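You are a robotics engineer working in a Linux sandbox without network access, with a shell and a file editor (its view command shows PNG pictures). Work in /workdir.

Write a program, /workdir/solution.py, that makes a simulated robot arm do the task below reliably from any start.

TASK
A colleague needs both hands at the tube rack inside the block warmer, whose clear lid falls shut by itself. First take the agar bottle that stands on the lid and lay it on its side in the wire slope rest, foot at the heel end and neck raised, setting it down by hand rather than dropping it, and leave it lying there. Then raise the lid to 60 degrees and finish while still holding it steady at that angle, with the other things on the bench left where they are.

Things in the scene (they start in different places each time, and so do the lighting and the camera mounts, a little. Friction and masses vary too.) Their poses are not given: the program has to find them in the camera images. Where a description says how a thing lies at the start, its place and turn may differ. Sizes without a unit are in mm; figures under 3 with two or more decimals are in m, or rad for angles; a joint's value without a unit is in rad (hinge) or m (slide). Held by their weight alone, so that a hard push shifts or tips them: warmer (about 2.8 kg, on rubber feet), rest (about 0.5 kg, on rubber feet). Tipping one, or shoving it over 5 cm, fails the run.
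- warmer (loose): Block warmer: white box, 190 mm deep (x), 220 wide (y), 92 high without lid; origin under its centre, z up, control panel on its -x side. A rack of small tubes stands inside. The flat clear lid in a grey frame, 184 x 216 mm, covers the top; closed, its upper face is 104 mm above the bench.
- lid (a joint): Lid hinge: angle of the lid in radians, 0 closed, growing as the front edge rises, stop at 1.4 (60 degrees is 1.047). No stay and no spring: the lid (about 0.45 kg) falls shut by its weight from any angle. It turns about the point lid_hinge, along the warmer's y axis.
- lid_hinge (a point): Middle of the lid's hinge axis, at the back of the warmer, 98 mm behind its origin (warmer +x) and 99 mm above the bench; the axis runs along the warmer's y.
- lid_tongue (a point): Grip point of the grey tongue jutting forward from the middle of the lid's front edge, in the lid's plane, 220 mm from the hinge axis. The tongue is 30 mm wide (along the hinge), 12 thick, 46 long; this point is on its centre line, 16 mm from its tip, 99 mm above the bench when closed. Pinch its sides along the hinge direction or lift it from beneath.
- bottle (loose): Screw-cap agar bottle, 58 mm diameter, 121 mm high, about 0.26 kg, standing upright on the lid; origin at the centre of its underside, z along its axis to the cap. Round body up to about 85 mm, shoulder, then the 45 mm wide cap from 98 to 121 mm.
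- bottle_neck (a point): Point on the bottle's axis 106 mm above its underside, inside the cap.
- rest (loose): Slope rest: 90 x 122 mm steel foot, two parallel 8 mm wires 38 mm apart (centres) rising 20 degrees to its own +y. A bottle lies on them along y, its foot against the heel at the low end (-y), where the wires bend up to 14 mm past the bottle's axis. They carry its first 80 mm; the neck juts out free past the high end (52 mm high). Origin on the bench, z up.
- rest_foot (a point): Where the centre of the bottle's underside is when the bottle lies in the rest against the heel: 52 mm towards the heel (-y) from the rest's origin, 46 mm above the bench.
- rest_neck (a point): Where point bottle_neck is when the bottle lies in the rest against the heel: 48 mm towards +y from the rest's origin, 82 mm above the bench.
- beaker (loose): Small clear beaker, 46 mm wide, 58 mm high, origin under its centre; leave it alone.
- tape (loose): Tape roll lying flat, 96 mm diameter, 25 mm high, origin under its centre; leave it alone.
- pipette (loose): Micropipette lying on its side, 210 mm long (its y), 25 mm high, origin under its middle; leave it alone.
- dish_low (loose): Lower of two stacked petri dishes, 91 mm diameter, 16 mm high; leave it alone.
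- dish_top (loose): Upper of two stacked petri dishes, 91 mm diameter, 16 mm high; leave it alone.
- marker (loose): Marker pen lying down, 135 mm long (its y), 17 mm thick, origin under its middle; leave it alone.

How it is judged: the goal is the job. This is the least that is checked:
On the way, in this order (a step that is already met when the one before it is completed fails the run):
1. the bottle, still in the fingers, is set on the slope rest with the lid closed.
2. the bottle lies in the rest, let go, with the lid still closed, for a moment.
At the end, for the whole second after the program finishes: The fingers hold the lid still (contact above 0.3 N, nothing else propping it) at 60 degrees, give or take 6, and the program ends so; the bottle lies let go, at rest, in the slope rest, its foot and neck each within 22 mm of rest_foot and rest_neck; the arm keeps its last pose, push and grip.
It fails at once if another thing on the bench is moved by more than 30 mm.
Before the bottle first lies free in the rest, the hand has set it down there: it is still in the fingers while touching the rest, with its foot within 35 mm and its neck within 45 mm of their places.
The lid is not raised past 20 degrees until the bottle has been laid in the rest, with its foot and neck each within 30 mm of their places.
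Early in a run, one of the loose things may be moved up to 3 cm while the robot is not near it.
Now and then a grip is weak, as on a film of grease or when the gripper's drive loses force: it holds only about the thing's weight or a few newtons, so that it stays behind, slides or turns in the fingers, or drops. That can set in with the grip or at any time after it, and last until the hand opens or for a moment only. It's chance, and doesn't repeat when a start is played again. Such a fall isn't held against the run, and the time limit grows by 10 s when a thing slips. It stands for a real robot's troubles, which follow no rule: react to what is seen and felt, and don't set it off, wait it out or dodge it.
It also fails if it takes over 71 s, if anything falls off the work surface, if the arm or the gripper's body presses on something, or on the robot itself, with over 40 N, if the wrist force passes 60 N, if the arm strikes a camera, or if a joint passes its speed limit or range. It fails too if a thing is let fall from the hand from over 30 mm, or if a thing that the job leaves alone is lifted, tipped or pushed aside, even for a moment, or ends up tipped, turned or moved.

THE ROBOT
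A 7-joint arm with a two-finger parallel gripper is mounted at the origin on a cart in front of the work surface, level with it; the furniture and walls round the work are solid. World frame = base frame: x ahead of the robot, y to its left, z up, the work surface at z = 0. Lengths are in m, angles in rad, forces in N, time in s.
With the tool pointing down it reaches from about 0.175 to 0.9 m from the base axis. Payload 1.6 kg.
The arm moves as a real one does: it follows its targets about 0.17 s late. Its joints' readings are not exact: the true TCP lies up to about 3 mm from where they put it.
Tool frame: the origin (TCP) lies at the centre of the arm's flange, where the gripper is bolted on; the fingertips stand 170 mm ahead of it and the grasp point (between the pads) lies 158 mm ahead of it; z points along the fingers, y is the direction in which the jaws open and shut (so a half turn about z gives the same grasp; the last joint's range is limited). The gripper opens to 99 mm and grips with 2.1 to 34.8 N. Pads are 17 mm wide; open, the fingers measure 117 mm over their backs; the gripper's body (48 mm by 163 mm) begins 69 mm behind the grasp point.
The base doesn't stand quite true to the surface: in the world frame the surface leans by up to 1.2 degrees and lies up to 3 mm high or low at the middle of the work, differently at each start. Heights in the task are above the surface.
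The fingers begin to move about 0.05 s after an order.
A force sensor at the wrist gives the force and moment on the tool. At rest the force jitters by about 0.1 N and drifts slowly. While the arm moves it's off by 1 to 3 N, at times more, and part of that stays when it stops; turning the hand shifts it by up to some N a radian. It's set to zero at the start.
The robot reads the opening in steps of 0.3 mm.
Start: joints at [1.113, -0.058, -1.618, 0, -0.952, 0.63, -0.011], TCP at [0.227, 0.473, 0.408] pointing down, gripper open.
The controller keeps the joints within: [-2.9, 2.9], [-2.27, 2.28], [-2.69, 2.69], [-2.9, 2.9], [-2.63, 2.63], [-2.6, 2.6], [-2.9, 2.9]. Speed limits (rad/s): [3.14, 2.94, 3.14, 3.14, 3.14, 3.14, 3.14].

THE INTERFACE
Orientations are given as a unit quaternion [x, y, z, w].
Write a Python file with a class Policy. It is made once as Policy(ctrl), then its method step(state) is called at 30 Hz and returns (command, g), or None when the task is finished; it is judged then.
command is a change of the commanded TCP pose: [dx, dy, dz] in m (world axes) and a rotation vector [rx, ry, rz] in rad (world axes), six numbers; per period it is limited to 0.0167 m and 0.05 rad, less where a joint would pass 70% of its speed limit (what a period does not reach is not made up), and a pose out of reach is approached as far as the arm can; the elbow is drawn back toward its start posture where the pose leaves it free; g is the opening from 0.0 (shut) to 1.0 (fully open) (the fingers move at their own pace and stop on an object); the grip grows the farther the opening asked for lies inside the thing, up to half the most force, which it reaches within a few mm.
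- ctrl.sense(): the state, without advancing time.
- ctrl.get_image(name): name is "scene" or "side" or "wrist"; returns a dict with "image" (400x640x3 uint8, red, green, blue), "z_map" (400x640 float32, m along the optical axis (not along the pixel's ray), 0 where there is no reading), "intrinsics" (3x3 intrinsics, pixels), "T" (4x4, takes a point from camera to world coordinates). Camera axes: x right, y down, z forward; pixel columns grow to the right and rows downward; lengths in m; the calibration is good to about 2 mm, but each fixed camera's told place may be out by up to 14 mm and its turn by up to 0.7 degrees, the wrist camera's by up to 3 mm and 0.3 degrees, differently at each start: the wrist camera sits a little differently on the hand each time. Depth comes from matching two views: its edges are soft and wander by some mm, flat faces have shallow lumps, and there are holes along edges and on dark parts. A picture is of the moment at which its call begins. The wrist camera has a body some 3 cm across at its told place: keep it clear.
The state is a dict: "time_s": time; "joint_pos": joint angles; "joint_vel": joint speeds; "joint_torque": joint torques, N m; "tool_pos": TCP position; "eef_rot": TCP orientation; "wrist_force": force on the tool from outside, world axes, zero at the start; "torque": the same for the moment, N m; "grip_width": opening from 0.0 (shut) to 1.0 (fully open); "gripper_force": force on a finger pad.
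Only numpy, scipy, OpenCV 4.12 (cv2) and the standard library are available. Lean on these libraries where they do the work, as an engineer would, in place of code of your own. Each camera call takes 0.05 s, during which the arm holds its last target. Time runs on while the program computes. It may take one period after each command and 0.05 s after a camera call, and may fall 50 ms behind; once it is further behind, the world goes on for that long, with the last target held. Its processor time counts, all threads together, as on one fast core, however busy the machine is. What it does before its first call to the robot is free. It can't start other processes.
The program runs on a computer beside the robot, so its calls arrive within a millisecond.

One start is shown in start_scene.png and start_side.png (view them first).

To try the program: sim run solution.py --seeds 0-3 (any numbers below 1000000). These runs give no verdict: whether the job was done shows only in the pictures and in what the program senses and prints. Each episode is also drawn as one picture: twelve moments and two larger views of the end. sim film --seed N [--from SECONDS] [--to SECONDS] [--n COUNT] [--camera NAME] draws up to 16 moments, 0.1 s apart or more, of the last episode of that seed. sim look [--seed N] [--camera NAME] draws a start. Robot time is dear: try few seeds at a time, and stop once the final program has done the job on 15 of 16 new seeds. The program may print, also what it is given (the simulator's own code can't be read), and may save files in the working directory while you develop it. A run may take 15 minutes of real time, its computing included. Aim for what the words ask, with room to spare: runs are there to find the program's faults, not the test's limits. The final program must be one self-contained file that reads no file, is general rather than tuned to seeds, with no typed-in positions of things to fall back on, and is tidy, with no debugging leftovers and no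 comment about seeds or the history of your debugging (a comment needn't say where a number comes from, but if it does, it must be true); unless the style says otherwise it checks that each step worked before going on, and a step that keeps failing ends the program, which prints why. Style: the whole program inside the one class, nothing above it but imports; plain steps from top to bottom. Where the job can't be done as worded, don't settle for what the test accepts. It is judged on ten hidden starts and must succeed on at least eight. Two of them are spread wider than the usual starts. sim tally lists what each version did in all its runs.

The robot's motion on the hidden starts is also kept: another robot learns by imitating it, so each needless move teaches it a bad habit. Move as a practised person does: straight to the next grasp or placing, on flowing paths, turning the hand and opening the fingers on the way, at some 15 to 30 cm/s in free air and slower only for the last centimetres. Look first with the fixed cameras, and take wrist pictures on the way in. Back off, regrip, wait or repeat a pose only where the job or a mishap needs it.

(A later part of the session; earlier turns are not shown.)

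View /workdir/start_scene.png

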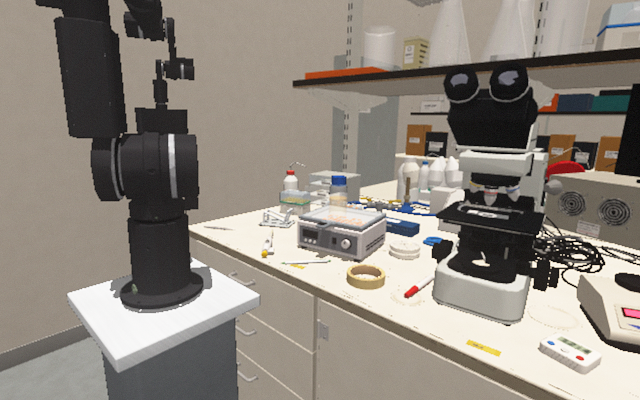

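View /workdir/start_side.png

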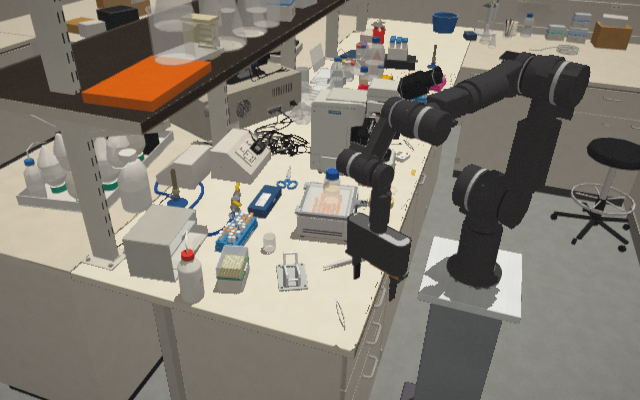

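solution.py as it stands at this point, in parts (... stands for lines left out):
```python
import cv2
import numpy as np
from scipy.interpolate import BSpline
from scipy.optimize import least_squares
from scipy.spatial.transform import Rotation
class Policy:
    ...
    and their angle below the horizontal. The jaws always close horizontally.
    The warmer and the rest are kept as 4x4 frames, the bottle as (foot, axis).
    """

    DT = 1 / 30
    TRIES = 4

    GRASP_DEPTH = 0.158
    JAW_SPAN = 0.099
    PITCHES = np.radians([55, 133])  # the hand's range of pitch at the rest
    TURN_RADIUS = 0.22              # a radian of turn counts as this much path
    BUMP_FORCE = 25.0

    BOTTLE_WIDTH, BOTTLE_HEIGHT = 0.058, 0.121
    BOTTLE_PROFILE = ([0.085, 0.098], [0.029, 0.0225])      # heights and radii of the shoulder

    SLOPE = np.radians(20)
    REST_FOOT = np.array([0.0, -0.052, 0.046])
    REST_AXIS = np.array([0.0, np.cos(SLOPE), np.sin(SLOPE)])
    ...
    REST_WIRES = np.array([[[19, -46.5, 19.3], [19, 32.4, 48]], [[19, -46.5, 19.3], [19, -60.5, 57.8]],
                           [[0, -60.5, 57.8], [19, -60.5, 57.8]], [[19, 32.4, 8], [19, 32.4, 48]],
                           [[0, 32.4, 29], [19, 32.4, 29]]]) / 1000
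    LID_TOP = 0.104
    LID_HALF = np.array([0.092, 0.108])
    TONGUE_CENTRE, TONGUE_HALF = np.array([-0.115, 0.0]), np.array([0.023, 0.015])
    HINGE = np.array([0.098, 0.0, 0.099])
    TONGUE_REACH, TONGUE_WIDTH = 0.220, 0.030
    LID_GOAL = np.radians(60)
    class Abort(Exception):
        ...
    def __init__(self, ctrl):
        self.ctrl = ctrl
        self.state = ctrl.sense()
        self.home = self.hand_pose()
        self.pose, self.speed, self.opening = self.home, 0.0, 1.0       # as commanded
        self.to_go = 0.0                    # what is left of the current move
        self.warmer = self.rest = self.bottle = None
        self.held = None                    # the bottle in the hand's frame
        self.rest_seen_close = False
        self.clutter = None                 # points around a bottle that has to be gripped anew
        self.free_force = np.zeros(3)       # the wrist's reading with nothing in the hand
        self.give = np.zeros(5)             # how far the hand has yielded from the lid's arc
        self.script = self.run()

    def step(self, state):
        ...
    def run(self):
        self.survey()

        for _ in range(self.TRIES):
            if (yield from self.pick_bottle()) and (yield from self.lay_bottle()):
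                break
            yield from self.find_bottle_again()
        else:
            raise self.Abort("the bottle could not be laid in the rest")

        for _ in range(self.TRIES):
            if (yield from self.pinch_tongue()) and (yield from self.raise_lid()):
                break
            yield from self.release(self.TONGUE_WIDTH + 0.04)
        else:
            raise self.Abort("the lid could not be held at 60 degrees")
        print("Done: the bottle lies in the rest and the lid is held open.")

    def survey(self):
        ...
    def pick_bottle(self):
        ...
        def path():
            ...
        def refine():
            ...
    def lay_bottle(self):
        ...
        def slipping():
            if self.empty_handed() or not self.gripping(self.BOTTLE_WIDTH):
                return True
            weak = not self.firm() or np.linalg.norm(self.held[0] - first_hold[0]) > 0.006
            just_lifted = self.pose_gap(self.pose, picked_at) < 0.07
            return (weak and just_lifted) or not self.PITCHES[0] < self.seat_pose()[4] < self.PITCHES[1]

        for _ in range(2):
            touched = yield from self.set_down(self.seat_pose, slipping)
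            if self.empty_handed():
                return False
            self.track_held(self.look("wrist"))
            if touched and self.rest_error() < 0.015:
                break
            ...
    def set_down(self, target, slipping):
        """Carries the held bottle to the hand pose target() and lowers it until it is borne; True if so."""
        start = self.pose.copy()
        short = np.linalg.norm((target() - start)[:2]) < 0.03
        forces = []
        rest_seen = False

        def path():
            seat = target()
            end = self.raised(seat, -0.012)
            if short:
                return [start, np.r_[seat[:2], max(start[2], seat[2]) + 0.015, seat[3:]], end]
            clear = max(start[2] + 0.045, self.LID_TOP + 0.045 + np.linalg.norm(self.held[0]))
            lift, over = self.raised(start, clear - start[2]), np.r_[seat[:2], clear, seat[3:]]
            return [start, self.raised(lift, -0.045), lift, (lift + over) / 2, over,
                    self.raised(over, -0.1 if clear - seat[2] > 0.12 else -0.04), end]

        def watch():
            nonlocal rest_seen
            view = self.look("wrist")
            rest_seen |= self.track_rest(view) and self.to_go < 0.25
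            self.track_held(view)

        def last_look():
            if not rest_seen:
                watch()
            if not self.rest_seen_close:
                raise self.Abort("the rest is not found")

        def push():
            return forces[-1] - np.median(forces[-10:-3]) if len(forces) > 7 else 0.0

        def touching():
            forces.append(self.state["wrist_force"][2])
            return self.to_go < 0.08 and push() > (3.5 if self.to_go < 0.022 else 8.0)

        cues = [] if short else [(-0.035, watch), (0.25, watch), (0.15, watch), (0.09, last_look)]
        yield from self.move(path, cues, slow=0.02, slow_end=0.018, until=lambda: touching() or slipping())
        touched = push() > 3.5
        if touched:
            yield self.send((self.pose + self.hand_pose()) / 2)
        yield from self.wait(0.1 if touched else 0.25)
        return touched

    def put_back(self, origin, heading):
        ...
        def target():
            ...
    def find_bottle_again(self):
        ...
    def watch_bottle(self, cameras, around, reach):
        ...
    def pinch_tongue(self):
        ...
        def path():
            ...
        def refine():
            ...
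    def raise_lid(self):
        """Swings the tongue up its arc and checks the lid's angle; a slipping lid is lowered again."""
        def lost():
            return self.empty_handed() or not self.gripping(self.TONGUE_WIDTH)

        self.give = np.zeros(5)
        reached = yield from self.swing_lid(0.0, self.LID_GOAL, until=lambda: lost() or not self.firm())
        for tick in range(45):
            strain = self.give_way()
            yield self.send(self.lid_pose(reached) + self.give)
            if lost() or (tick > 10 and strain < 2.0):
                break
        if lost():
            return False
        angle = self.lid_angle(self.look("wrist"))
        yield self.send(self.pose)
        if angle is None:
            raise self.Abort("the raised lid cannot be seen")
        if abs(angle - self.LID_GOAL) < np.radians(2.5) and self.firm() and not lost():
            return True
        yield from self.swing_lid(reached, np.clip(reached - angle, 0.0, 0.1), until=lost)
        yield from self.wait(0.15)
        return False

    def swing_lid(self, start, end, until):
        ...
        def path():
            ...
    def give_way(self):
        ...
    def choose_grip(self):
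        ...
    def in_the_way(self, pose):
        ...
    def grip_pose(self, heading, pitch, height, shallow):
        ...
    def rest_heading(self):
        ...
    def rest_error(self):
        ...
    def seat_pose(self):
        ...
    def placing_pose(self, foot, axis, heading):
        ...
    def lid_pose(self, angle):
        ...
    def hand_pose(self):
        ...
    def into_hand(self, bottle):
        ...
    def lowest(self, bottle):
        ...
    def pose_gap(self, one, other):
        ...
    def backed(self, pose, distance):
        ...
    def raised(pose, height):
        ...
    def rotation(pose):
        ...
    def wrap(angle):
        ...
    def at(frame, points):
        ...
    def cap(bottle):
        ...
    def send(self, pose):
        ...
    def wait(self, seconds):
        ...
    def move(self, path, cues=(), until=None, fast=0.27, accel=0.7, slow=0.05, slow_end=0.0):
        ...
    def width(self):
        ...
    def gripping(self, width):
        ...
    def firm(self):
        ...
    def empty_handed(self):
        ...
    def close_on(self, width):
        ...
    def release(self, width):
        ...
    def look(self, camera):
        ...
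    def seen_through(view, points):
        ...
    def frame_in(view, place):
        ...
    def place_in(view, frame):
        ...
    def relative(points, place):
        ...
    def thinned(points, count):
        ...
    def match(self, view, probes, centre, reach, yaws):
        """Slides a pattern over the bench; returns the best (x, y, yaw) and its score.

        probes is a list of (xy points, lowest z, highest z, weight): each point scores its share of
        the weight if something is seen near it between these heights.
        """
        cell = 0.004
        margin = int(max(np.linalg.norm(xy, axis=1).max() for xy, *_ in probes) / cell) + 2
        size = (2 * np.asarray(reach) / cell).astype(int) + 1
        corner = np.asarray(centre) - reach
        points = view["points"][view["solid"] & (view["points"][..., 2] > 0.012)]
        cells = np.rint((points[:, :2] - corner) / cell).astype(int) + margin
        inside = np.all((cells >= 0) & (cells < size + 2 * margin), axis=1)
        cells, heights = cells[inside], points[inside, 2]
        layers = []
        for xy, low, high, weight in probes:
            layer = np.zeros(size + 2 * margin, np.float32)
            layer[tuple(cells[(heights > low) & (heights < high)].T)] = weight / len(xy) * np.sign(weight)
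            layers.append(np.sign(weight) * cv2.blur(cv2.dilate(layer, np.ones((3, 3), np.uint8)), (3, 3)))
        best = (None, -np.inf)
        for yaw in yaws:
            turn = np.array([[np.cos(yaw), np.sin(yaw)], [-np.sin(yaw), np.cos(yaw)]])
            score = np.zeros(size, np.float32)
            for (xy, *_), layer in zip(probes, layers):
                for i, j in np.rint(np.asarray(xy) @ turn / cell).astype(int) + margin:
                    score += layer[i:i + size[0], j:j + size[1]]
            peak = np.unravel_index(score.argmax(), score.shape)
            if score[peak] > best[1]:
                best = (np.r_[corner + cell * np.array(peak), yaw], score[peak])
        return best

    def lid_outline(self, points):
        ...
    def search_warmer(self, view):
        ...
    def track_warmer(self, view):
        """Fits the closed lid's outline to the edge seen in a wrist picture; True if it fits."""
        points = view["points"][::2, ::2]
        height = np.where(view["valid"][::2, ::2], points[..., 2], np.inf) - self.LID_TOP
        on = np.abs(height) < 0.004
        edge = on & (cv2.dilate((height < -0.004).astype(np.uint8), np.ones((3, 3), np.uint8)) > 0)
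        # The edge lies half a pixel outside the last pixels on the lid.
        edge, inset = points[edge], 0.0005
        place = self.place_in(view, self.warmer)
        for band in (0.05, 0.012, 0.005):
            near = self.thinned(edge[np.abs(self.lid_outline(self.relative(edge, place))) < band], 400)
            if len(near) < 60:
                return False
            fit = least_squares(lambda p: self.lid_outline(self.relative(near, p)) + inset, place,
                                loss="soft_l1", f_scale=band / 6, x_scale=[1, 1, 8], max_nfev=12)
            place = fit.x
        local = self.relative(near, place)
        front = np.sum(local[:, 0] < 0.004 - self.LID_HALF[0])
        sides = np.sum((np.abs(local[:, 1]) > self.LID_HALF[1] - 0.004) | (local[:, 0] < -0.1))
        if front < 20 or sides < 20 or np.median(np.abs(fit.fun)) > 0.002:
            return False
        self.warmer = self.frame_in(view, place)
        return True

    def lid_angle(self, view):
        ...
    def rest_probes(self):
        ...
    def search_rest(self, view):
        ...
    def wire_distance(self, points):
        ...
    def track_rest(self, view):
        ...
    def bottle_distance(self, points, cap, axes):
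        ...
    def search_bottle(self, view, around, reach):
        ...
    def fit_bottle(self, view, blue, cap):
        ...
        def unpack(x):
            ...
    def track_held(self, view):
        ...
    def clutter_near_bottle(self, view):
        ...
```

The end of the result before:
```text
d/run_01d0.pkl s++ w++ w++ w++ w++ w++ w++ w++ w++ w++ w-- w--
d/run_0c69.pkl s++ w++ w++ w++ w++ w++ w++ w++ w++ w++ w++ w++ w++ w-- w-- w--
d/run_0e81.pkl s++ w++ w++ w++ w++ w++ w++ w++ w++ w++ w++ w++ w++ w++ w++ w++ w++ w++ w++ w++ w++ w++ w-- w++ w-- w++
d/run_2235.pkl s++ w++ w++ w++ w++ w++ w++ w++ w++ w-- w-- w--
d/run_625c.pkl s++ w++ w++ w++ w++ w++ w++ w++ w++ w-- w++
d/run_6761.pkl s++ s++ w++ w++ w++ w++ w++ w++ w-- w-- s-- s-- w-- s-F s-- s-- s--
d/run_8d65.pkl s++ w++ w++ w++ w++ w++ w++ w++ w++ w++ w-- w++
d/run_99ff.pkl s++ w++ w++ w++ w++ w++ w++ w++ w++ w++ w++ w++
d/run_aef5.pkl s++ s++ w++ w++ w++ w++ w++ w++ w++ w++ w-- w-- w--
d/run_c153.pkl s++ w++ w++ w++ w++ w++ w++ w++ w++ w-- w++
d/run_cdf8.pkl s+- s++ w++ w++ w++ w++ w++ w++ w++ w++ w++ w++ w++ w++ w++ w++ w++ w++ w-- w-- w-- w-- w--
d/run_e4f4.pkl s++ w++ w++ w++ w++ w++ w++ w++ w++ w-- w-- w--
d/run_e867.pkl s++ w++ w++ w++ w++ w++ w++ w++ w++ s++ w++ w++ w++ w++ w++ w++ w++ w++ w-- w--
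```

```bash
cd /workdir; python3 - <<'E'
s=open('solution.py').read()
def rep(a,b):
    global s
    assert s.count(a)==1,a
    s=s.replace(a,b)
rep("short = np.linalg.norm((target() - start)[:2]) < 0.03","short = self.pose_gap(np.r_[start[:2], 0, start[3:]], target() * [1, 1, 0, 1, 1]) < 0.04")
rep("max(start[2], seat[2]) + 0.015, seat[3:]]","max(start[2], seat[2] + 0.025), seat[3:]]")
rep('''            if touched and self.rest_error() < 0.015:
''','''            # A weak grip gives way before the touch is felt; then the picture must show the bottle seated.
            if (touched or self.to_go < 0.002) and self.rest_error() < (0.015 if touched else 0.006):
''')
open('solution.py','w').write(s)
E
mk(){ (cat solution.py devtail.py inj.py; echo "FAULT=$2") > $1.py; }
mk f1 "{'B':(1.0,9,0.3),'L':(.45,9,3)}"; mk f2 "{'B':(.42,9,0.55),'L':(1.2,9,.1)}"
for p in "f1 13" "f2 14"; do set -- $p; sim run $1.py --seeds $2; done > o.txt;  grep -v "track_warmer\|track_rest" o.txt
```

```text
seed 13: ran (24.44 s, 0.16 s of it while the program computed)
  peaks (forces smoothed over 0.04 s; joint_speed as a share of its limit): {'wrist_N': 13.72, 'joint_speed': 0.47}
  printed:
    id 60ba
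    0.00 search_bottle [0.619  0.0186 0.0999 0.0057 0.0232 0.9997]
    0.00 survey [602.  52.   0.] [480. 306.  20.] [0.619  0.0186 0.0999]
    0.00 choose_grip [0.408  0.8727 0.06   0.    ]
    2.11 search_bottle [ 0.6301  0.021   0.1051  0.0149 -0.004   0.9999]
    2.62 search_bottle [ 0.63    0.0206  0.1045  0.0098 -0.0015  1.    ]
    3.71 into_hand [0.6168 0.7299] 139.4
    3.71 == pick_bottle True w56.4 gf17.4 [-1.4  0.4 -1.9]
    4.08 search_bottle [0.6278 0.0208 0.1217 0.0237 0.0018 0.9997]
    4.08 into_hand [0.8099 0.5905] 139.1
    4.39 INJECT
    4.92 == set_down False w56.7 gf0.0 [-0.5  0.3 -0.2]
    4.92 == lay_bottle False w56.7 gf0.0 [-0.5  0.3 -0.2]
    5.12 search_bottle None
    5.12 == watch_bottle False w85.7 gf0.0 [-0.  -0.3 -0.1]
    6.54 search_bottle [ 0.541   0.4558  0.0312  0.4585 -0.8886 -0.0123]
    6.86 search_bottle [ 0.5547  0.4627  0.0306  0.4552 -0.8903 -0.008 ]
    7.17 search_bottle [ 0.5717  0.4711  0.0308  0.4522 -0.8918 -0.0136]
    7.49 search_bottle [ 0.5929  0.4822  0.0305  0.4579 -0.8889 -0.0117]
    7.81 search_bottle [ 0.6117  0.4924  0.0298  0.461  -0.8874 -0.001 ]
    8.12 search_bottle [ 0.611   0.4916  0.0294  0.4562 -0.8899  0.0016]
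    8.12 == watch_bottle True w98.9 gf0.0 [ 0.2  1.2 -0.2]
    8.12 == find_bottle_again None w98.9 gf0.0 [ 0.2  1.2 -0.2]
    8.12 choose_grip [-1.0971  1.6922  0.05    0.    ]
    9.47 search_bottle [ 0.6042  0.4892  0.031   0.4572 -0.8892 -0.018 ]
    9.96 search_bottle [ 0.6064  0.4909  0.03    0.4574 -0.8893  0.001 ]
    11.01 into_hand [-11.2185  -1.1449] 97.1
    11.01 == pick_bottle True w55.6 gf17.3 [ 3.4 -0.   4.4]
    11.38 search_bottle [ 0.6046  0.4901  0.0457  0.4612 -0.8873  0.0038]
    11.38 into_hand [-11.4146  -1.109 ] 97.3
    13.79 search_bottle [0.4996 0.284  0.1862 0.3772 0.8878 0.2636]
    13.79 into_hand [-11.2629  -1.1118] 97.4
    14.21 search_bottle [ 0.4988  0.2575  0.1781 -0.0448  0.9497  0.3099]
    14.21 into_hand [-11.3418  -1.1644] 97.4
    14.49 search_bottle [ 0.4986  0.246   0.1538 -0.2944  0.8931  0.34  ]
    14.49 into_hand [-11.333   -1.1509] 97.5
    15.64 == set_down True w55.6 gf17.3 [-1.3 -7.5 10.5]
    15.64 search_bottle [ 0.4971  0.2436  0.0491 -0.3499  0.8689  0.3502]
    15.64 into_hand [-11.1624  -1.2377] 97.6
    15.64 rest_error 4.0
    16.26 search_bottle [ 0.4974  0.2401  0.0478 -0.3357  0.8745  0.35  ]
    16.26 rest_error 2.0
    16.26 == lay_bottle True w75.0 gf0.0 [ 0.7 -2.2 -1.3]
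    19.11 == pinch_tongue True w29.8 gf17.4 [-2.1  3.1  1.6]
    19.24 INJECT
    19.34 == raise_lid False w31.7 gf0.0 [ 0.2  2.  -0.5]
    20.19 == pinch_tongue True w29.8 gf17.4 [-0.8  0.9 -0.6]
    22.99 lid_angle 60.1
    23.07 == raise_lid True w29.8 gf17.4 [ 1.9 -1.4 -2.8]
    Done: the bottle lies in the rest and the lid is held open.
seed 13 drawn, picture: /workdir/pics/film_21_13.png
1 run
seed 14: ran (20.34 s, 0.07 s of it while the program computed)
  peaks (forces smoothed over 0.04 s; joint_speed as a share of its limit): {'wrist_N': 7.59, 'joint_speed': 0.35}
  printed:
    id 093f
    0.00 search_bottle [ 0.5373 -0.1633  0.1036 -0.0702 -0.0279  0.9971]
    0.00 survey [ 562. -152.   15.] [584. 194.  -4.] [ 0.5373 -0.1633  0.1036]
    0.00 choose_grip [0.0642 0.8727 0.06   0.    ]
    2.49 search_bottle [ 0.517  -0.167   0.1053 -0.0062  0.0046  1.    ]
    2.98 search_bottle [ 0.5166 -0.167   0.1052 -0.0056  0.005   1.    ]
    4.06 into_hand [0.5514 0.8042] 140.2
    4.06 == pick_bottle True w57.0 gf17.4 [-0.2  0.8 -1.2]
    4.16 INJECT
    4.49 == set_down False w57.5 gf0.2 [ 0.2  1.1 -0. ]
    4.49 search_bottle [ 0.5166 -0.1666  0.1055 -0.001  -0.0082  1.    ]
    4.49 into_hand [9.429  9.6781] 139.8
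    4.78 == put_back False w93.0 gf0.0 [ 0.2  0.6 -0.1]
    4.78 == lay_bottle False w93.0 gf0.0 [ 0.2  0.6 -0.1]
    4.97 search_bottle [ 0.5166 -0.1671  0.1053 -0.0058  0.0023  1.    ]
    5.29 search_bottle [ 0.5165 -0.1673  0.1054 -0.0052  0.0083  1.    ]
    5.29 == watch_bottle True w98.9 gf0.0 [ 0.6  0.4 -0.3]
    5.29 == find_bottle_again None w98.9 gf0.0 [ 0.6  0.4 -0.3]
    5.29 choose_grip [0.0519 0.8727 0.06   0.    ]
    5.91 into_hand [-0.6981 -0.0655] 140.4
    5.91 == pick_bottle True w57.0 gf17.4 [ 0.   0.6 -1.1]
    6.28 search_bottle [ 0.5158 -0.1651  0.1234  0.0011  0.0016  1.    ]
    6.28 into_hand [-0.8211  0.0246] 140.4
    7.39 search_bottle [0.5416 0.0355 0.169  0.3823 0.5888 0.7122]
    7.39 into_hand [-0.8881  0.0213] 140.4
    7.81 search_bottle [0.5702 0.1067 0.1778 0.1988 0.8523 0.4838]
    7.81 into_hand [-1.0084  0.107 ] 140.3
    9.29 == set_down True w57.0 gf17.4 [-0.5 -1.7  7.9]
    9.29 search_bottle [0.5878 0.1468 0.045  0.0475 0.9407 0.3358]
    9.29 into_hand [-0.8721  0.0354] 140.4
    9.29 rest_error 2.0
    9.91 search_bottle [0.5865 0.1461 0.0447 0.0652 0.9395 0.3363]
    9.91 rest_error 1.9
    9.91 == lay_bottle True w75.0 gf0.0 [-1.7  0.  -1.3]
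    12.96 == pinch_tongue True w29.8 gf17.4 [-4.1  0.7  3.1]
    13.86 INJECT
    14.43 lid_angle 39.9
    16.04 == raise_lid False w30.1 gf2.9 [ 0.1  1.5 -1.9]
    16.73 == pinch_tongue True w29.8 gf17.4 [-1.   1.6  0.7]
    18.96 lid_angle 59.8
    19.04 == raise_lid True w29.8 gf17.4 [-0.7  1.3 -3.8]
    Done: the bottle lies in the rest and the lid is held open.
seed 14 drawn, picture: /workdir/pics/film_22_14.png
1 run
```

```bash
cd /workdir; python3 - <<'E'
s=open('solution.py').read()
def rep(a,b):
    global s
    assert s.count(a)==1,a
    s=s.replace(a,b)
rep('''                break
            yield from self.find_bottle_again()
        else:
            raise self.Abort("the bottle could not be laid in the rest")
''','''                break
            print("The bottle was missed, slipped or lies badly.")
            yield from self.find_bottle_again()
        else:
            raise self.Abort("the bottle could not be laid in the rest")
        print(f"The bottle lies in the rest, {1000 * self.rest_error():.0f} mm from its place.")
''')
rep('''                break
            yield from self.release(self.TONGUE_WIDTH + 0.04)
''','''                break
            print("The lid's tongue was missed or slipped.")
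            yield from self.release(self.TONGUE_WIDTH + 0.04)
''')
rep('''        print("Done: the bottle lies in the rest and the lid is held open.")''','''        print(f"The lid is held at {np.degrees(self.lid):.1f} degrees.")''')
rep('''        angle = self.lid_angle(self.look("wrist"))
        yield self.send(self.pose)
        if angle is None:''','''        self.lid = self.lid_angle(self.look("wrist"))
        yield self.send(self.pose)
        if self.lid is None:''')
rep("if abs(angle - self.LID_GOAL) <","if abs(self.lid - self.LID_GOAL) <")
rep("np.clip(reached - angle, 0.0, 0.1)","np.clip(reached - self.lid, 0.0, 0.1)")
rep('''        self.held = None ''','''        self.lid = 0.0                      # the lid's angle as last seen
        self.held = None ''')
rep('''        # The edge lies half a pixel outside the last pixels on the lid.
        edge, inset = points[edge], 0.0005
''','''        edge, inset = points[edge], 0.0005      # the last pixels on the lid lie a little inside its edge
''')
rep("count, labels" if "count, labels" in s else "    TRIES = 4\n","    TRIES = 4\n")
rep("    GRASP_DEPTH = 0.158\n","    GRASP_DEPTH = 0.158             # from the flange to the grasp point\n")
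rep("""    PITCHES = np.radians([55, 133])  # the hand's range of pitch at the rest
    TURN_RADIUS""","""    PITCHES = np.radians([55, 133])     # the hand's range of pitch at the rest
    TURN_RADIUS""")
s=s.replace("0.158             #","0.158                 #").replace("0.22              #","0.22                  #")
rep("layer[tuple(cells[(heights > low) & (heights < high)].T)] = weight / len(xy) * np.sign(weight)\n            layers.append(np.sign(weight) *","layer[tuple(cells[(heights > low) & (heights < high)].T)] = 1.0\n            layers.append(weight / len(xy) *")
open('solution.py','w').write(s)
E
cat solution.py; awk 'length>120' solution.py
```

```text
import cv2
import numpy as np
from scipy.interpolate import BSpline
from scipy.optimize import least_squares
from scipy.spatial.transform import Rotation


class Policy:
    """Lays the agar bottle in the slope rest, then holds the warmer's lid at 60 degrees.

    The job is the generator run(), which yields one command per period.
    A hand pose is [x, y, z, heading, pitch]: the grasp point, the bearing the fingers point to
    and their angle below the horizontal. The jaws always close horizontally.
    The warmer and the rest are kept as 4x4 frames, the bottle as (foot, axis).
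    """

    DT = 1 / 30
    TRIES = 4

    GRASP_DEPTH = 0.158                 # from the flange to the grasp point
    JAW_SPAN = 0.099
    PITCHES = np.radians([55, 133])     # the hand's range of pitch at the rest
    TURN_RADIUS = 0.22                  # a radian of turn counts as this much path
    BUMP_FORCE = 25.0

    BOTTLE_WIDTH, BOTTLE_HEIGHT = 0.058, 0.121
    BOTTLE_PROFILE = ([0.085, 0.098], [0.029, 0.0225])      # heights and radii of the shoulder

    SLOPE = np.radians(20)
    REST_FOOT = np.array([0.0, -0.052, 0.046])
    REST_AXIS = np.array([0.0, np.cos(SLOPE), np.sin(SLOPE)])
    # Centre lines of the rest's wires on its +x side: slope, heel, heel bar, leg, leg bar.
    REST_WIRES = np.array([[[19, -46.5, 19.3], [19, 32.4, 48]], [[19, -46.5, 19.3], [19, -60.5, 57.8]],
                           [[0, -60.5, 57.8], [19, -60.5, 57.8]], [[19, 32.4, 8], [19, 32.4, 48]],
                           [[0, 32.4, 29], [19, 32.4, 29]]]) / 1000

    LID_TOP = 0.104
    LID_HALF = np.array([0.092, 0.108])
    TONGUE_CENTRE, TONGUE_HALF = np.array([-0.115, 0.0]), np.array([0.023, 0.015])
    HINGE = np.array([0.098, 0.0, 0.099])
    TONGUE_REACH, TONGUE_WIDTH = 0.220, 0.030
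    LID_GOAL = np.radians(60)

    class Abort(Exception):
        """A step keeps failing, or going on is not safe."""

    def __init__(self, ctrl):
        self.ctrl = ctrl
        self.state = ctrl.sense()
        self.home = self.hand_pose()
        self.pose, self.speed, self.opening = self.home, 0.0, 1.0       # as commanded
        self.to_go = 0.0                    # what is left of the current move
        self.warmer = self.rest = self.bottle = None
        self.lid = 0.0                      # the lid's angle as last seen
        self.held = None                    # the bottle in the hand's frame
        self.rest_seen_close = False
        self.clutter = None                 # points around a bottle that has to be gripped anew
        self.free_force = np.zeros(3)       # the wrist's reading with nothing in the hand
        self.give = np.zeros(5)             # how far the hand has yielded from the lid's arc
        self.script = self.run()

    def step(self, state):
        self.state = state
        try:
            return next(self.script, None)
        except self.Abort as why:
            print("Stopped:", why)
            return None

    # ------------------------------------------------------------------ the job

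    def run(self):
        self.survey()

        for _ in range(self.TRIES):
            if (yield from self.pick_bottle()) and (yield from self.lay_bottle()):
                break
            print("The bottle was missed, slipped or lies badly.")
            yield from self.find_bottle_again()
        else:
            raise self.Abort("the bottle could not be laid in the rest")
        print(f"The bottle lies in the rest, {1000 * self.rest_error():.0f} mm from its place.")

        for _ in range(self.TRIES):
            if (yield from self.pinch_tongue()) and (yield from self.raise_lid()):
                break
            print("The lid's tongue was missed or slipped.")
            yield from self.release(self.TONGUE_WIDTH + 0.04)
        else:
            raise self.Abort("the lid could not be held at 60 degrees")
        print(f"The lid is held at {np.degrees(self.lid):.1f} degrees.")

    def survey(self):
        """Finds the warmer, the rest and the bottle with the fixed cameras."""
        best = -np.inf
        for camera in ("side", "scene") * 2:
            view = self.look(camera)
            rest, score = self.search_rest(view)
            if score > best:        # a poor match is put right by the wrist camera on the way in
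                self.rest, best = rest, score
            if self.warmer is None:
                self.warmer = self.search_warmer(view)
            if self.warmer is not None:
                self.bottle = self.search_bottle(view, self.at(self.warmer, [0, 0, 0.21]), 0.16)
            if self.bottle is not None:
                return
        raise self.Abort("the warmer is not found" if self.warmer is None else "the bottle is not found")

    def pick_bottle(self):
        """Reaches for the bottle, refining its place on the way in, and grips its body."""
        start = self.pose.copy()
        style = self.choose_grip()
        near = self.pose_gap(start, self.grip_pose(*style)) < 0.07
        seen = near

        def path():
            grip = self.grip_pose(*style)
            if near:
                return [start, grip]
            way_in = self.backed(grip, 0.14)
            way_in[2] = max(way_in[2], 0.26)
            return [start, way_in, self.backed(grip, 0.04), grip]

        def refine():
            nonlocal seen
            view = self.look("wrist")
            self.track_warmer(view)
            self.track_rest(view)
            found = self.search_bottle(view, self.cap(self.bottle), 0.08)
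            if found is not None:
                self.bottle, seen = found, True

        self.opening = 1.0 if self.clutter is None else 0.82
        yield from self.move(path, cues=[] if near else [(0.21, refine), (0.09, refine)], slow_end=0.01,
                             until=lambda: not seen and self.to_go < 0.08)
        if not seen:
            return False
        if not (yield from self.close_on(self.BOTTLE_WIDTH)):
            yield from self.release(self.JAW_SPAN)
            return False
        self.held = self.into_hand(self.bottle)
        return True

    def lay_bottle(self):
        """Carries the bottle to the rest, sets it down, lets go and checks how it lies."""
        origin, picked_at, first_hold = self.bottle, self.pose.copy(), self.held

        def slipping():
            if self.empty_handed() or not self.gripping(self.BOTTLE_WIDTH):
                return True
            weak = not self.firm() or np.linalg.norm(self.held[0] - first_hold[0]) > 0.006
            just_lifted = self.pose_gap(self.pose, picked_at) < 0.07
            return (weak and just_lifted) or not self.PITCHES[0] < self.seat_pose()[4] < self.PITCHES[1]

        for _ in range(2):
            touched = yield from self.set_down(self.seat_pose, slipping)
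            if self.empty_handed():
                return False
            self.track_held(self.look("wrist"))
            # A weak grip gives way before the touch is felt; then the picture must show the bottle seated.
            if (touched or self.to_go < 0.002) and self.rest_error() < (0.015 if touched else 0.006):
                break
            if slipping():
                return (yield from self.put_back(origin, picked_at[3]))
        else:
            return (yield from self.put_back(origin, picked_at[3]))

        yield from self.release(self.BOTTLE_WIDTH + 0.017)
        start = self.pose.copy()
        yield from self.move(lambda: [start, self.backed(start, 0.2)], until=lambda: self.to_go < 0.135)
        for camera in ("wrist", "side"):
            found = self.search_bottle(self.look(camera), self.cap(self.bottle), 0.06)
            if found is not None:
                self.bottle = found
                return self.rest_error() < 0.015
        return False

    def set_down(self, target, slipping):
        """Carries the held bottle to the hand pose target() and lowers it until it is borne; True if so."""
        start = self.pose.copy()
        short = self.pose_gap(np.r_[start[:2], 0, start[3:]], target() * [1, 1, 0, 1, 1]) < 0.04
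        forces = []
        rest_seen = False

        def path():
            seat = target()
            end = self.raised(seat, -0.012)
            if short:
                return [start, np.r_[seat[:2], max(start[2], seat[2] + 0.025), seat[3:]], end]
            clear = max(start[2] + 0.045, self.LID_TOP + 0.045 + np.linalg.norm(self.held[0]))
            lift, over = self.raised(start, clear - start[2]), np.r_[seat[:2], clear, seat[3:]]
            return [start, self.raised(lift, -0.045), lift, (lift + over) / 2, over,
                    self.raised(over, -0.1 if clear - seat[2] > 0.12 else -0.04), end]

        def watch():
            nonlocal rest_seen
            view = self.look("wrist")
            rest_seen |= self.track_rest(view) and self.to_go < 0.25
            self.track_held(view)

        def last_look():
            if not rest_seen:
                watch()
            if not self.rest_seen_close:
                raise self.Abort("the rest is not found")

        def push():
            return forces[-1] - np.median(forces[-10:-3]) if len(forces) > 7 else 0.0

        def touching():
            forces.append(self.state["wrist_force"][2])
            return self.to_go < 0.08 and push() > (3.5 if self.to_go < 0.022 else 8.0)

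        cues = [] if short else [(-0.035, watch), (0.25, watch), (0.15, watch), (0.09, last_look)]
        yield from self.move(path, cues, slow=0.02, slow_end=0.018, until=lambda: touching() or slipping())
        touched = push() > 3.5
        if touched:
            yield self.send((self.pose + self.hand_pose()) / 2)
        yield from self.wait(0.1 if touched else 0.25)
        return touched

    def put_back(self, origin, heading):
        """Returns a bottle that has slipped in the fingers to where it was taken from, and lets go."""
        def target():
            pose = self.placing_pose(*origin, heading)
            return np.r_[pose[:4], np.clip(pose[4], np.radians(42), self.PITCHES[1])]

        for _ in range(self.TRIES):
            borne = self.lowest(self.bottle) < self.lowest(origin) + 0.004 \
                and np.linalg.norm(self.bottle[0] - origin[0]) < 0.03
            if borne or (yield from self.set_down(target, self.empty_handed)) or self.empty_handed():
                yield from self.release(self.JAW_SPAN)
                return False
            self.track_held(self.look("wrist"))
        raise self.Abort("the bottle slipped in the fingers and could not be put back")

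    def find_bottle_again(self):
        """Looks for the bottle, first from where the hand is, then from above, until it is seen lying still."""
        self.opening = 1.0
        yield from self.wait(0.2)
        self.pose = self.hand_pose()
        if (yield from self.watch_bottle(("wrist",), self.pose[:3], 0.1)):
            return
        above = np.r_[self.pose[:2], 0.3, np.arctan2(self.pose[1], self.pose[0]), np.radians(75)]
        for lookout in (above, self.home):
            start = self.pose.copy()
            yield from self.move(lambda: [start, np.r_[start[:2], lookout[2], start[3:]], lookout])
            yield from self.wait(0.15)
            if (yield from self.watch_bottle(("wrist", "side", "scene"), np.array([0.5, 0.15, 0.1]), 0.6)):
                return
        raise self.Abort("the bottle is lost from sight")

    def watch_bottle(self, cameras, around, reach):
        """Watches the bottle with the first camera that shows it; True once it has stopped moving."""
        for camera in cameras:
            before = None
            for _ in range(20):
                view = self.look(camera)
                found = self.search_bottle(view, around, reach)
                if found is None:
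                    break
                if before is not None and np.linalg.norm(self.cap(found) - self.cap(before)) < 0.003:
                    self.bottle = found
                    self.clutter = self.clutter_near_bottle(view)
                    return True
                before = found
                yield from self.wait(0.25)
        return False

    def pinch_tongue(self):
        """Goes to the lid's tongue, refining its place on the way in, and pinches its sides."""
        start = self.pose.copy()
        near = self.pose_gap(start, self.lid_pose(0.0)) < 0.08
        seen = near

        def path():
            grip = self.lid_pose(0.0)
            if near:
                return [start, grip]
            away = self.backed(start, 0.065 if start[2] < 0.2 else 0.0)
            return [start, away, self.backed(grip, 0.11), self.backed(grip, 0.03), grip]

        def refine():
            nonlocal seen
            seen |= self.track_warmer(self.look("wrist"))

        if near:
            refine()
        yield from self.move(path, cues=[] if near else [(0.15, refine), (0.07, refine)], slow_end=0.008,
                             until=lambda: not seen and self.to_go < 0.06)
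        self.free_force = self.state["wrist_force"].copy()
        return seen and (yield from self.close_on(self.TONGUE_WIDTH))

    def raise_lid(self):
        """Swings the tongue up its arc and checks the lid's angle; a slipping lid is lowered again."""
        def lost():
            return self.empty_handed() or not self.gripping(self.TONGUE_WIDTH)

        self.give = np.zeros(5)
        reached = yield from self.swing_lid(0.0, self.LID_GOAL, until=lambda: lost() or not self.firm())
        for tick in range(45):
            strain = self.give_way()
            yield self.send(self.lid_pose(reached) + self.give)
            if lost() or (tick > 10 and strain < 2.0):
                break
        if lost():
            return False
        self.lid = self.lid_angle(self.look("wrist"))
        yield self.send(self.pose)
        if self.lid is None:
            raise self.Abort("the raised lid cannot be seen")
        if abs(self.lid - self.LID_GOAL) < np.radians(2.5) and self.firm() and not lost():
            return True
        yield from self.swing_lid(reached, np.clip(reached - self.lid, 0.0, 0.1), until=lost)
        yield from self.wait(0.15)
        return False

    def swing_lid(self, start, end, until):
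        """Moves the pinched tongue from one lid angle towards another; returns the angle it got to."""
        arc = np.array([self.lid_pose(angle) for angle in np.linspace(start, end, 13)])

        def path():
            self.give_way()
            return arc + self.give

        yield from self.move(path, until=until, fast=0.18, accel=0.4)
        return end - np.sign(end - start) * self.to_go / self.TONGUE_REACH

    def give_way(self):
        """Yields a little to force beyond the lid's weight, so as not to drag the warmer; returns that excess."""
        force = self.state["wrist_force"] - self.free_force
        excess = max(np.linalg.norm(force) - 3.5, 0.0)
        self.give[:3] = np.clip(self.give[:3] + 0.0006 * self.DT * force * excess / (excess + 3.5), -0.005, 0.005)
< truncated lines 334-560 >
...ints = cv2.transform(local, eye[:3])

        # Pixels that trail off behind a nearer neighbour belong to a soft edge, not to a surface.
        nearest = cv2.erode(np.where(valid, depth, np.float32(9)), np.ones((3, 3), np.uint8))
        solid = valid & (depth - nearest < 0.012 * depth)
        if camera == "wrist":
            hand = self.hand_pose()
            to_hand = self.rotation(hand).T @ np.c_[pose[:3, :3], pose[:3, 3] - hand[:3]]
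            x, y, z = cv2.split(cv2.transform(local, to_hand))
            fingers = (np.abs(x) < 0.03) & (z < 0.02) & (np.abs(y) > self.width() / 2 - 0.005)
            solid &= ~(fingers | (z < -0.066))
        hsv = cv2.cvtColor(shot["image"], cv2.COLOR_RGB2HSV)
        blueness = hsv[..., 1] * (solid & (cv2.inRange(hsv, (102, 0, 25), (120, 255, 255)) > 0))
        # A fixed camera's plane shows its own error more than the bench's lean, so it is not kept.
        return {"points": points, "valid": valid, "solid": solid, "blueness": blueness, "depth": depth,
                "eye": eye[:3, 3], "projection": k @ np.linalg.inv(eye)[:3],
                "bench": bench if camera == "wrist" else np.eye(4)}

    @staticmethod
    def seen_through(view, points):
        """For each point, whether the camera sees past it, so that nothing can be there."""
        u, v, z = np.moveaxis(points @ view["projection"][:, :3].T + view["projection"][:, 3], -1, 0)
        z = np.maximum(z, 0.01)
        rows, cols = np.rint(v / z).astype(int), np.rint(u / z).astype(int)
        height, width = view["depth"].shape
        inside = (rows >= 0) & (rows < height) & (cols >= 0) & (cols < width)
        return inside & (view["depth"][rows % height, cols % width] > z)

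    @staticmethod
    def frame_in(view, place):
        """The world frame of a thing standing at (x, y, yaw) in a view."""
        frame = np.eye(4)
        frame[:3, :3] = Rotation.from_euler("z", place[2]).as_matrix()
        frame[:2, 3] = place[:2]
        return view["bench"] @ frame

    @staticmethod
    def place_in(view, frame):
        local = np.linalg.inv(view["bench"]) @ frame
        return np.array([local[0, 3], local[1, 3], np.arctan2(local[1, 0], local[0, 0])])

    @staticmethod
    def relative(points, place):
        """Points seen from a thing standing at (x, y, yaw)."""
        c, s = np.cos(place[2]), np.sin(place[2])
        x, y = points[:, 0] - place[0], points[:, 1] - place[1]
        return np.column_stack([c * x + s * y, c * y - s * x, points[:, 2]])

    @staticmethod
    def thinned(points, count):
        return points[::len(points) // count + 1]

    def match(self, view, probes, centre, reach, yaws):
        """Slides a pattern over the bench; returns the best (x, y, yaw) and its score.

        probes is a list of (xy points, lowest z, highest z, weight): each point scores its share of
        the weight if something is seen near it between these heights.
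        """
        cell = 0.004
        margin = int(max(np.linalg.norm(xy, axis=1).max() for xy, *_ in probes) / cell) + 2
        size = (2 * np.asarray(reach) / cell).astype(int) + 1
        corner = np.asarray(centre) - reach
        points = view["points"][view["solid"] & (view["points"][..., 2] > 0.012)]
        cells = np.rint((points[:, :2] - corner) / cell).astype(int) + margin
        inside = np.all((cells >= 0) & (cells < size + 2 * margin), axis=1)
        cells, heights = cells[inside], points[inside, 2]
        layers = []
        for xy, low, high, weight in probes:
            layer = np.zeros(size + 2 * margin, np.float32)
            layer[tuple(cells[(heights > low) & (heights < high)].T)] = 1.0
            layers.append(weight / len(xy) * cv2.blur(cv2.dilate(layer, np.ones((3, 3), np.uint8)), (3, 3)))
        best = (None, -np.inf)
        for yaw in yaws:
            turn = np.array([[np.cos(yaw), np.sin(yaw)], [-np.sin(yaw), np.cos(yaw)]])
            score = np.zeros(size, np.float32)
            for (xy, *_), layer in zip(probes, layers):
                for i, j in np.rint(np.asarray(xy) @ turn / cell).astype(int) + margin:
                    score += layer[i:i + size[0], j:j + size[1]]
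            peak = np.unravel_index(score.argmax(), score.shape)
            if score[peak] > best[1]:
                best = (np.r_[corner + cell * np.array(peak), yaw], score[peak])
        return best

    def lid_outline(self, points):
        """Signed distance from the outline of the closed lid with its tongue, in the warmer's frame."""
        return np.minimum((np.abs(points[:, :2]) - self.LID_HALF).max(axis=1),
                          (np.abs(points[:, :2] - self.TONGUE_CENTRE) - self.TONGUE_HALF).max(axis=1))

    def search_warmer(self, view):
        grid = np.mgrid[-0.144:0.13:0.012, -0.132:0.14:0.024].reshape(2, -1).T
        distance = self.lid_outline(grid)
        probes = [(grid[(distance < -0.005) & (distance > -0.04)], 0.088, 0.118, 1.0),
                  (grid[(distance > 0.012) & (distance < 0.03)], 0.088, 0.118, -1.0)]
        place, score = self.match(view, probes, [0.53, 0.05], [0.2, 0.35], np.radians(np.arange(-55, 56, 5)))
        return self.frame_in(view, place) if score > 0.45 else None

    def track_warmer(self, view):
        """Fits the closed lid's outline to the edge seen in a wrist picture; True if it fits."""
        points = view["points"][::2, ::2]
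        height = np.where(view["valid"][::2, ::2], points[..., 2], np.inf) - self.LID_TOP
        on = np.abs(height) < 0.004
        edge = on & (cv2.dilate((height < -0.004).astype(np.uint8), np.ones((3, 3), np.uint8)) > 0)
        edge, inset = points[edge], 0.0005      # the last pixels on the lid lie a little inside its edge
        place = self.place_in(view, self.warmer)
        for band in (0.05, 0.012, 0.005):
            near = self.thinned(edge[np.abs(self.lid_outline(self.relative(edge, place))) < band], 400)
            if len(near) < 60:
                return False
            fit = least_squares(lambda p: self.lid_outline(self.relative(near, p)) + inset, place,
                                loss="soft_l1", f_scale=band / 6, x_scale=[1, 1, 8], max_nfev=12)
            place = fit.x
        local = self.relative(near, place)
        front = np.sum(local[:, 0] < 0.004 - self.LID_HALF[0])
        sides = np.sum((np.abs(local[:, 1]) > self.LID_HALF[1] - 0.004) | (local[:, 0] < -0.1))
        if front < 20 or sides < 20 or np.median(np.abs(fit.fun)) > 0.002:
            return False
        self.warmer = self.frame_in(view, place)
        return True

    def lid_angle(self, view):
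        """The angle of the raised lid's upper face about the hinge, or None if it is not seen."""
        points = self.at(np.linalg.inv(self.warmer) @ view["bench"], view["points"][::3, ::3][view["solid"][::3, ::3]])
        out, side, up = ((points - self.HINGE) * [-1, 1, 1]).T
        radius = np.hypot(out, up)
        face = (np.abs(side) < 0.09) & (radius > 0.1) & (radius < 0.18) & (up > -0.005)
        if face.sum() < 200:
            return None
        return np.median(np.arctan2(up[face], out[face]) - (self.LID_TOP - self.HINGE[2]) / radius[face])

    def rest_probes(self):
        probes = []
        for (a, b), count in zip(self.REST_WIRES[:3], (6, 3, 1)):
            for x, y, z in np.linspace(b, a, count, endpoint=False):
                probes.append(([[x, y], [-x, y]], z - 0.008, z + 0.009, 0.1))
        free = [[0, y] for y in (-0.025, -0.005, 0.01, 0.052)] \
            + [[x, y] for x in (-0.04, 0.04) for y in (-0.05, -0.01, 0.03)]
        above = [[x, y] for x in (-0.019, 0.019) for y in (-0.06, -0.03, 0.0, 0.03)]
        return probes + [(free, 0.026, 0.09, -1.0), (above, 0.072, 0.11, -1.0)]

    def search_rest(self, view):
        """The frame that best matches the rest anywhere on the bench, and its score."""
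        place, score = self.match(view, self.rest_probes(), [0.5, 0.15], [0.2, 0.48],
                                  np.radians(np.arange(-180, 180, 8)))
        return self.frame_in(view, place), score

    def wire_distance(self, points):
        """Distance from the surface of the rest's wires, in the rest's frame."""
        start, run = self.REST_WIRES[:, 0], self.REST_WIRES[:, 1] - self.REST_WIRES[:, 0]
        offset = np.c_[np.abs(points[:, 0]), points[:, 1:]][:, None] - start
        share = np.clip((offset * run).sum(axis=2) / (run * run).sum(axis=1), 0, 1)
        return np.linalg.norm(offset - share[..., None] * run, axis=2).min(axis=1) - 0.004

    def track_rest(self, view):
        """Fits the rest's wires to a wrist picture, near where it was; True if enough of it is seen."""
        place = self.place_in(view, self.rest)
        place, score = self.match(view, self.rest_probes(), place[:2], [0.06, 0.06],
                                  place[2] + np.radians(np.arange(-15, 16, 5)))
        if score < 0.7:
            found, score = (None, 0.0) if self.rest_seen_close else self.search_rest(view)
            if score < 0.8:
                return False
            place = self.place_in(view, found)
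        height = view["points"][..., 2]
        points = view["points"][view["solid"] & (height > 0.014) & (height < 0.068)]
        points = self.thinned(points[np.linalg.norm(points[:, :2] - place[:2], axis=1) < 0.08], 600)
        near = points[self.wire_distance(self.relative(points, place)) < 0.008]
        place = least_squares(lambda p: self.wire_distance(self.relative(near, p)), place,
                              loss="cauchy", f_scale=0.0015, x_scale=[1, 1, 20], max_nfev=15).x
        self.rest, self.rest_seen_close = self.frame_in(view, place), True
        return True

    def bottle_distance(self, points, cap, axes):
        """Signed distance of points from bottles with this cap centre, one column for each axis."""
        offset = points - cap
        along = offset @ np.atleast_2d(axes).T
        radius = np.sqrt(np.maximum((offset ** 2).sum(axis=1)[:, None] - along ** 2, 0))
        height = along + 0.11
        return np.maximum(radius - np.interp(height, *self.BOTTLE_PROFILE),
                          np.maximum(-height, height - self.BOTTLE_HEIGHT))

    def search_bottle(self, view, around, reach):
        """The bottle whose blue cap is within reach of a point, in any posture, or None."""
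        around = self.at(np.linalg.inv(view["bench"]), around)
        for saturation in (125, 80, 45):        # glare can wash the cap's colour out
            blue = view["blueness"] > saturation
            _, labels, stats, _ = cv2.connectedComponentsWithStats(blue.astype(np.uint8))
            points, labels = view["points"][blue], labels[blue]
            caps = []
            for label in np.flatnonzero(stats[1:, cv2.CC_STAT_AREA] >= 15) + 1:
                blob = points[labels == label]
                middle, spread = blob.mean(axis=0), blob.std(axis=0).max()
                if np.linalg.norm(middle - around) < reach and 0.005 < spread < 0.018:
                    ray = middle - view["eye"]
                    caps.append(middle + 0.012 * ray / np.linalg.norm(ray))
            fits = [self.fit_bottle(view, blue, cap) for cap in caps]
            score, foot, axis = max(fits, key=lambda fit: fit[0], default=(0.0, None, None))
            if score > 0.92:
                return self.at(view["bench"], foot), view["bench"][:3, :3] @ axis
        return None

    def fit_bottle(self, view, blue, cap):
        """Fits the bottle's shape, starting from a guess of its cap; returns (score, foot, axis)."""
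        distance = np.linalg.norm(cap - view["eye"])
        stride = 1 if distance > 0.6 else 3
        solid = view["solid"][::stride, ::stride]
        points, blue = view["points"][::stride, ::stride][solid], blue[::stride, ::stride][solid]
        keep = np.flatnonzero((points[:, 2] > 0.01) & (((points - cap) ** 2).sum(axis=1) < 0.125 ** 2))
        local = self.relative(points[keep], self.place_in(view, self.warmer))
        keep = self.thinned(keep[(self.lid_outline(local) > 0.012) | (local[:, 2] > self.LID_TOP + 0.008)], 600)
        points, blue = points[keep], blue[keep]
        if len(points) < 40:
            return 0.0, None, None

        rise, bearing = np.radians(np.mgrid[-40:91:10, 0:360:10].reshape(2, -1))
        axes = np.c_[np.cos(rise) * np.cos(bearing), np.cos(rise) * np.sin(bearing), np.sin(rise)]
        cores = cap - np.linspace(0.02, 0.1, 5)[:, None, None] * axes
        possible = ~self.seen_through(view, cores).any(axis=0) & (cores[-1, :, 2] > 0.0)
        if not possible.any():
            return 0.0, None, None
        axes = axes[possible]
        axis = axes[np.minimum(np.abs(self.bottle_distance(points, cap, axes)), 0.012).sum(axis=0).argmin()]
        across = np.linalg.svd(axis[None])[2][1:]

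        def unpack(x):
            tilted = axis + x[3:] @ across
            return x[:3], tilted / np.linalg.norm(tilted)

        x = np.r_[cap, 0, 0]
        noise = 0.001 + 0.002 * distance
        for band in (0.014, 3 * noise):
            near = points[np.abs(self.bottle_distance(points, *unpack(x))[:, 0]) < band]
            if len(near) < 30:
                return 0.0, None, None
            x = least_squares(lambda x: self.bottle_distance(near, *unpack(x))[:, 0], x, loss="soft_l1",
                              f_scale=noise, x_scale=[1, 1, 1, 15, 15], max_nfev=12).x
        cap, axis = unpack(x)
        foot = cap - 0.11 * axis
        gap = self.bottle_distance(points, cap, axis)[:, 0]
        fitting = np.abs(gap) < 2 * noise
        height = (points - foot) @ axis
        body, top = fitting & (height < 0.09), fitting & (height > 0.1)
        if body.sum() < 10 or top.sum() < 10 or blue[body].mean() > 0.15 or blue[top].mean() < 0.3:
            return 0.0, None, None
        if self.seen_through(view, foot + np.linspace(0.015, 0.1, 8)[:, None] * axis).sum() > 1:
            return 0.0, None, None
        return fitting.sum() / np.sum(gap < 0.012), foot, axis

    def track_held(self, view):
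        """Measures how the bottle sits in the fingers; if its cap is hidden, it is taken to sit as before."""
        hand = self.hand_pose()
        found = self.search_bottle(view, hand[:3], 0.12)
        if found is not None and self.bottle_distance(hand[None, :3], self.cap(found), found[1])[0, 0] < 0.012:
            self.bottle, self.held = found, self.into_hand(found)
        else:
            turn = self.rotation(hand)
            self.bottle = hand[:3] + turn @ self.held[0], turn @ self.held[1]

    def clutter_near_bottle(self, view):
        """World points of whatever stands around the bottle."""
        points = view["points"][view["solid"]]
        points = self.at(view["bench"], points[(points[:, 2] > 0.008) & (points[:, 2] < 0.2)])
        points = self.thinned(points[np.linalg.norm(points - self.cap(self.bottle), axis=1) < 0.22], 5000)
        return points[self.bottle_distance(points, self.cap(self.bottle), self.bottle[1])[:, 0] > 0.006]
```

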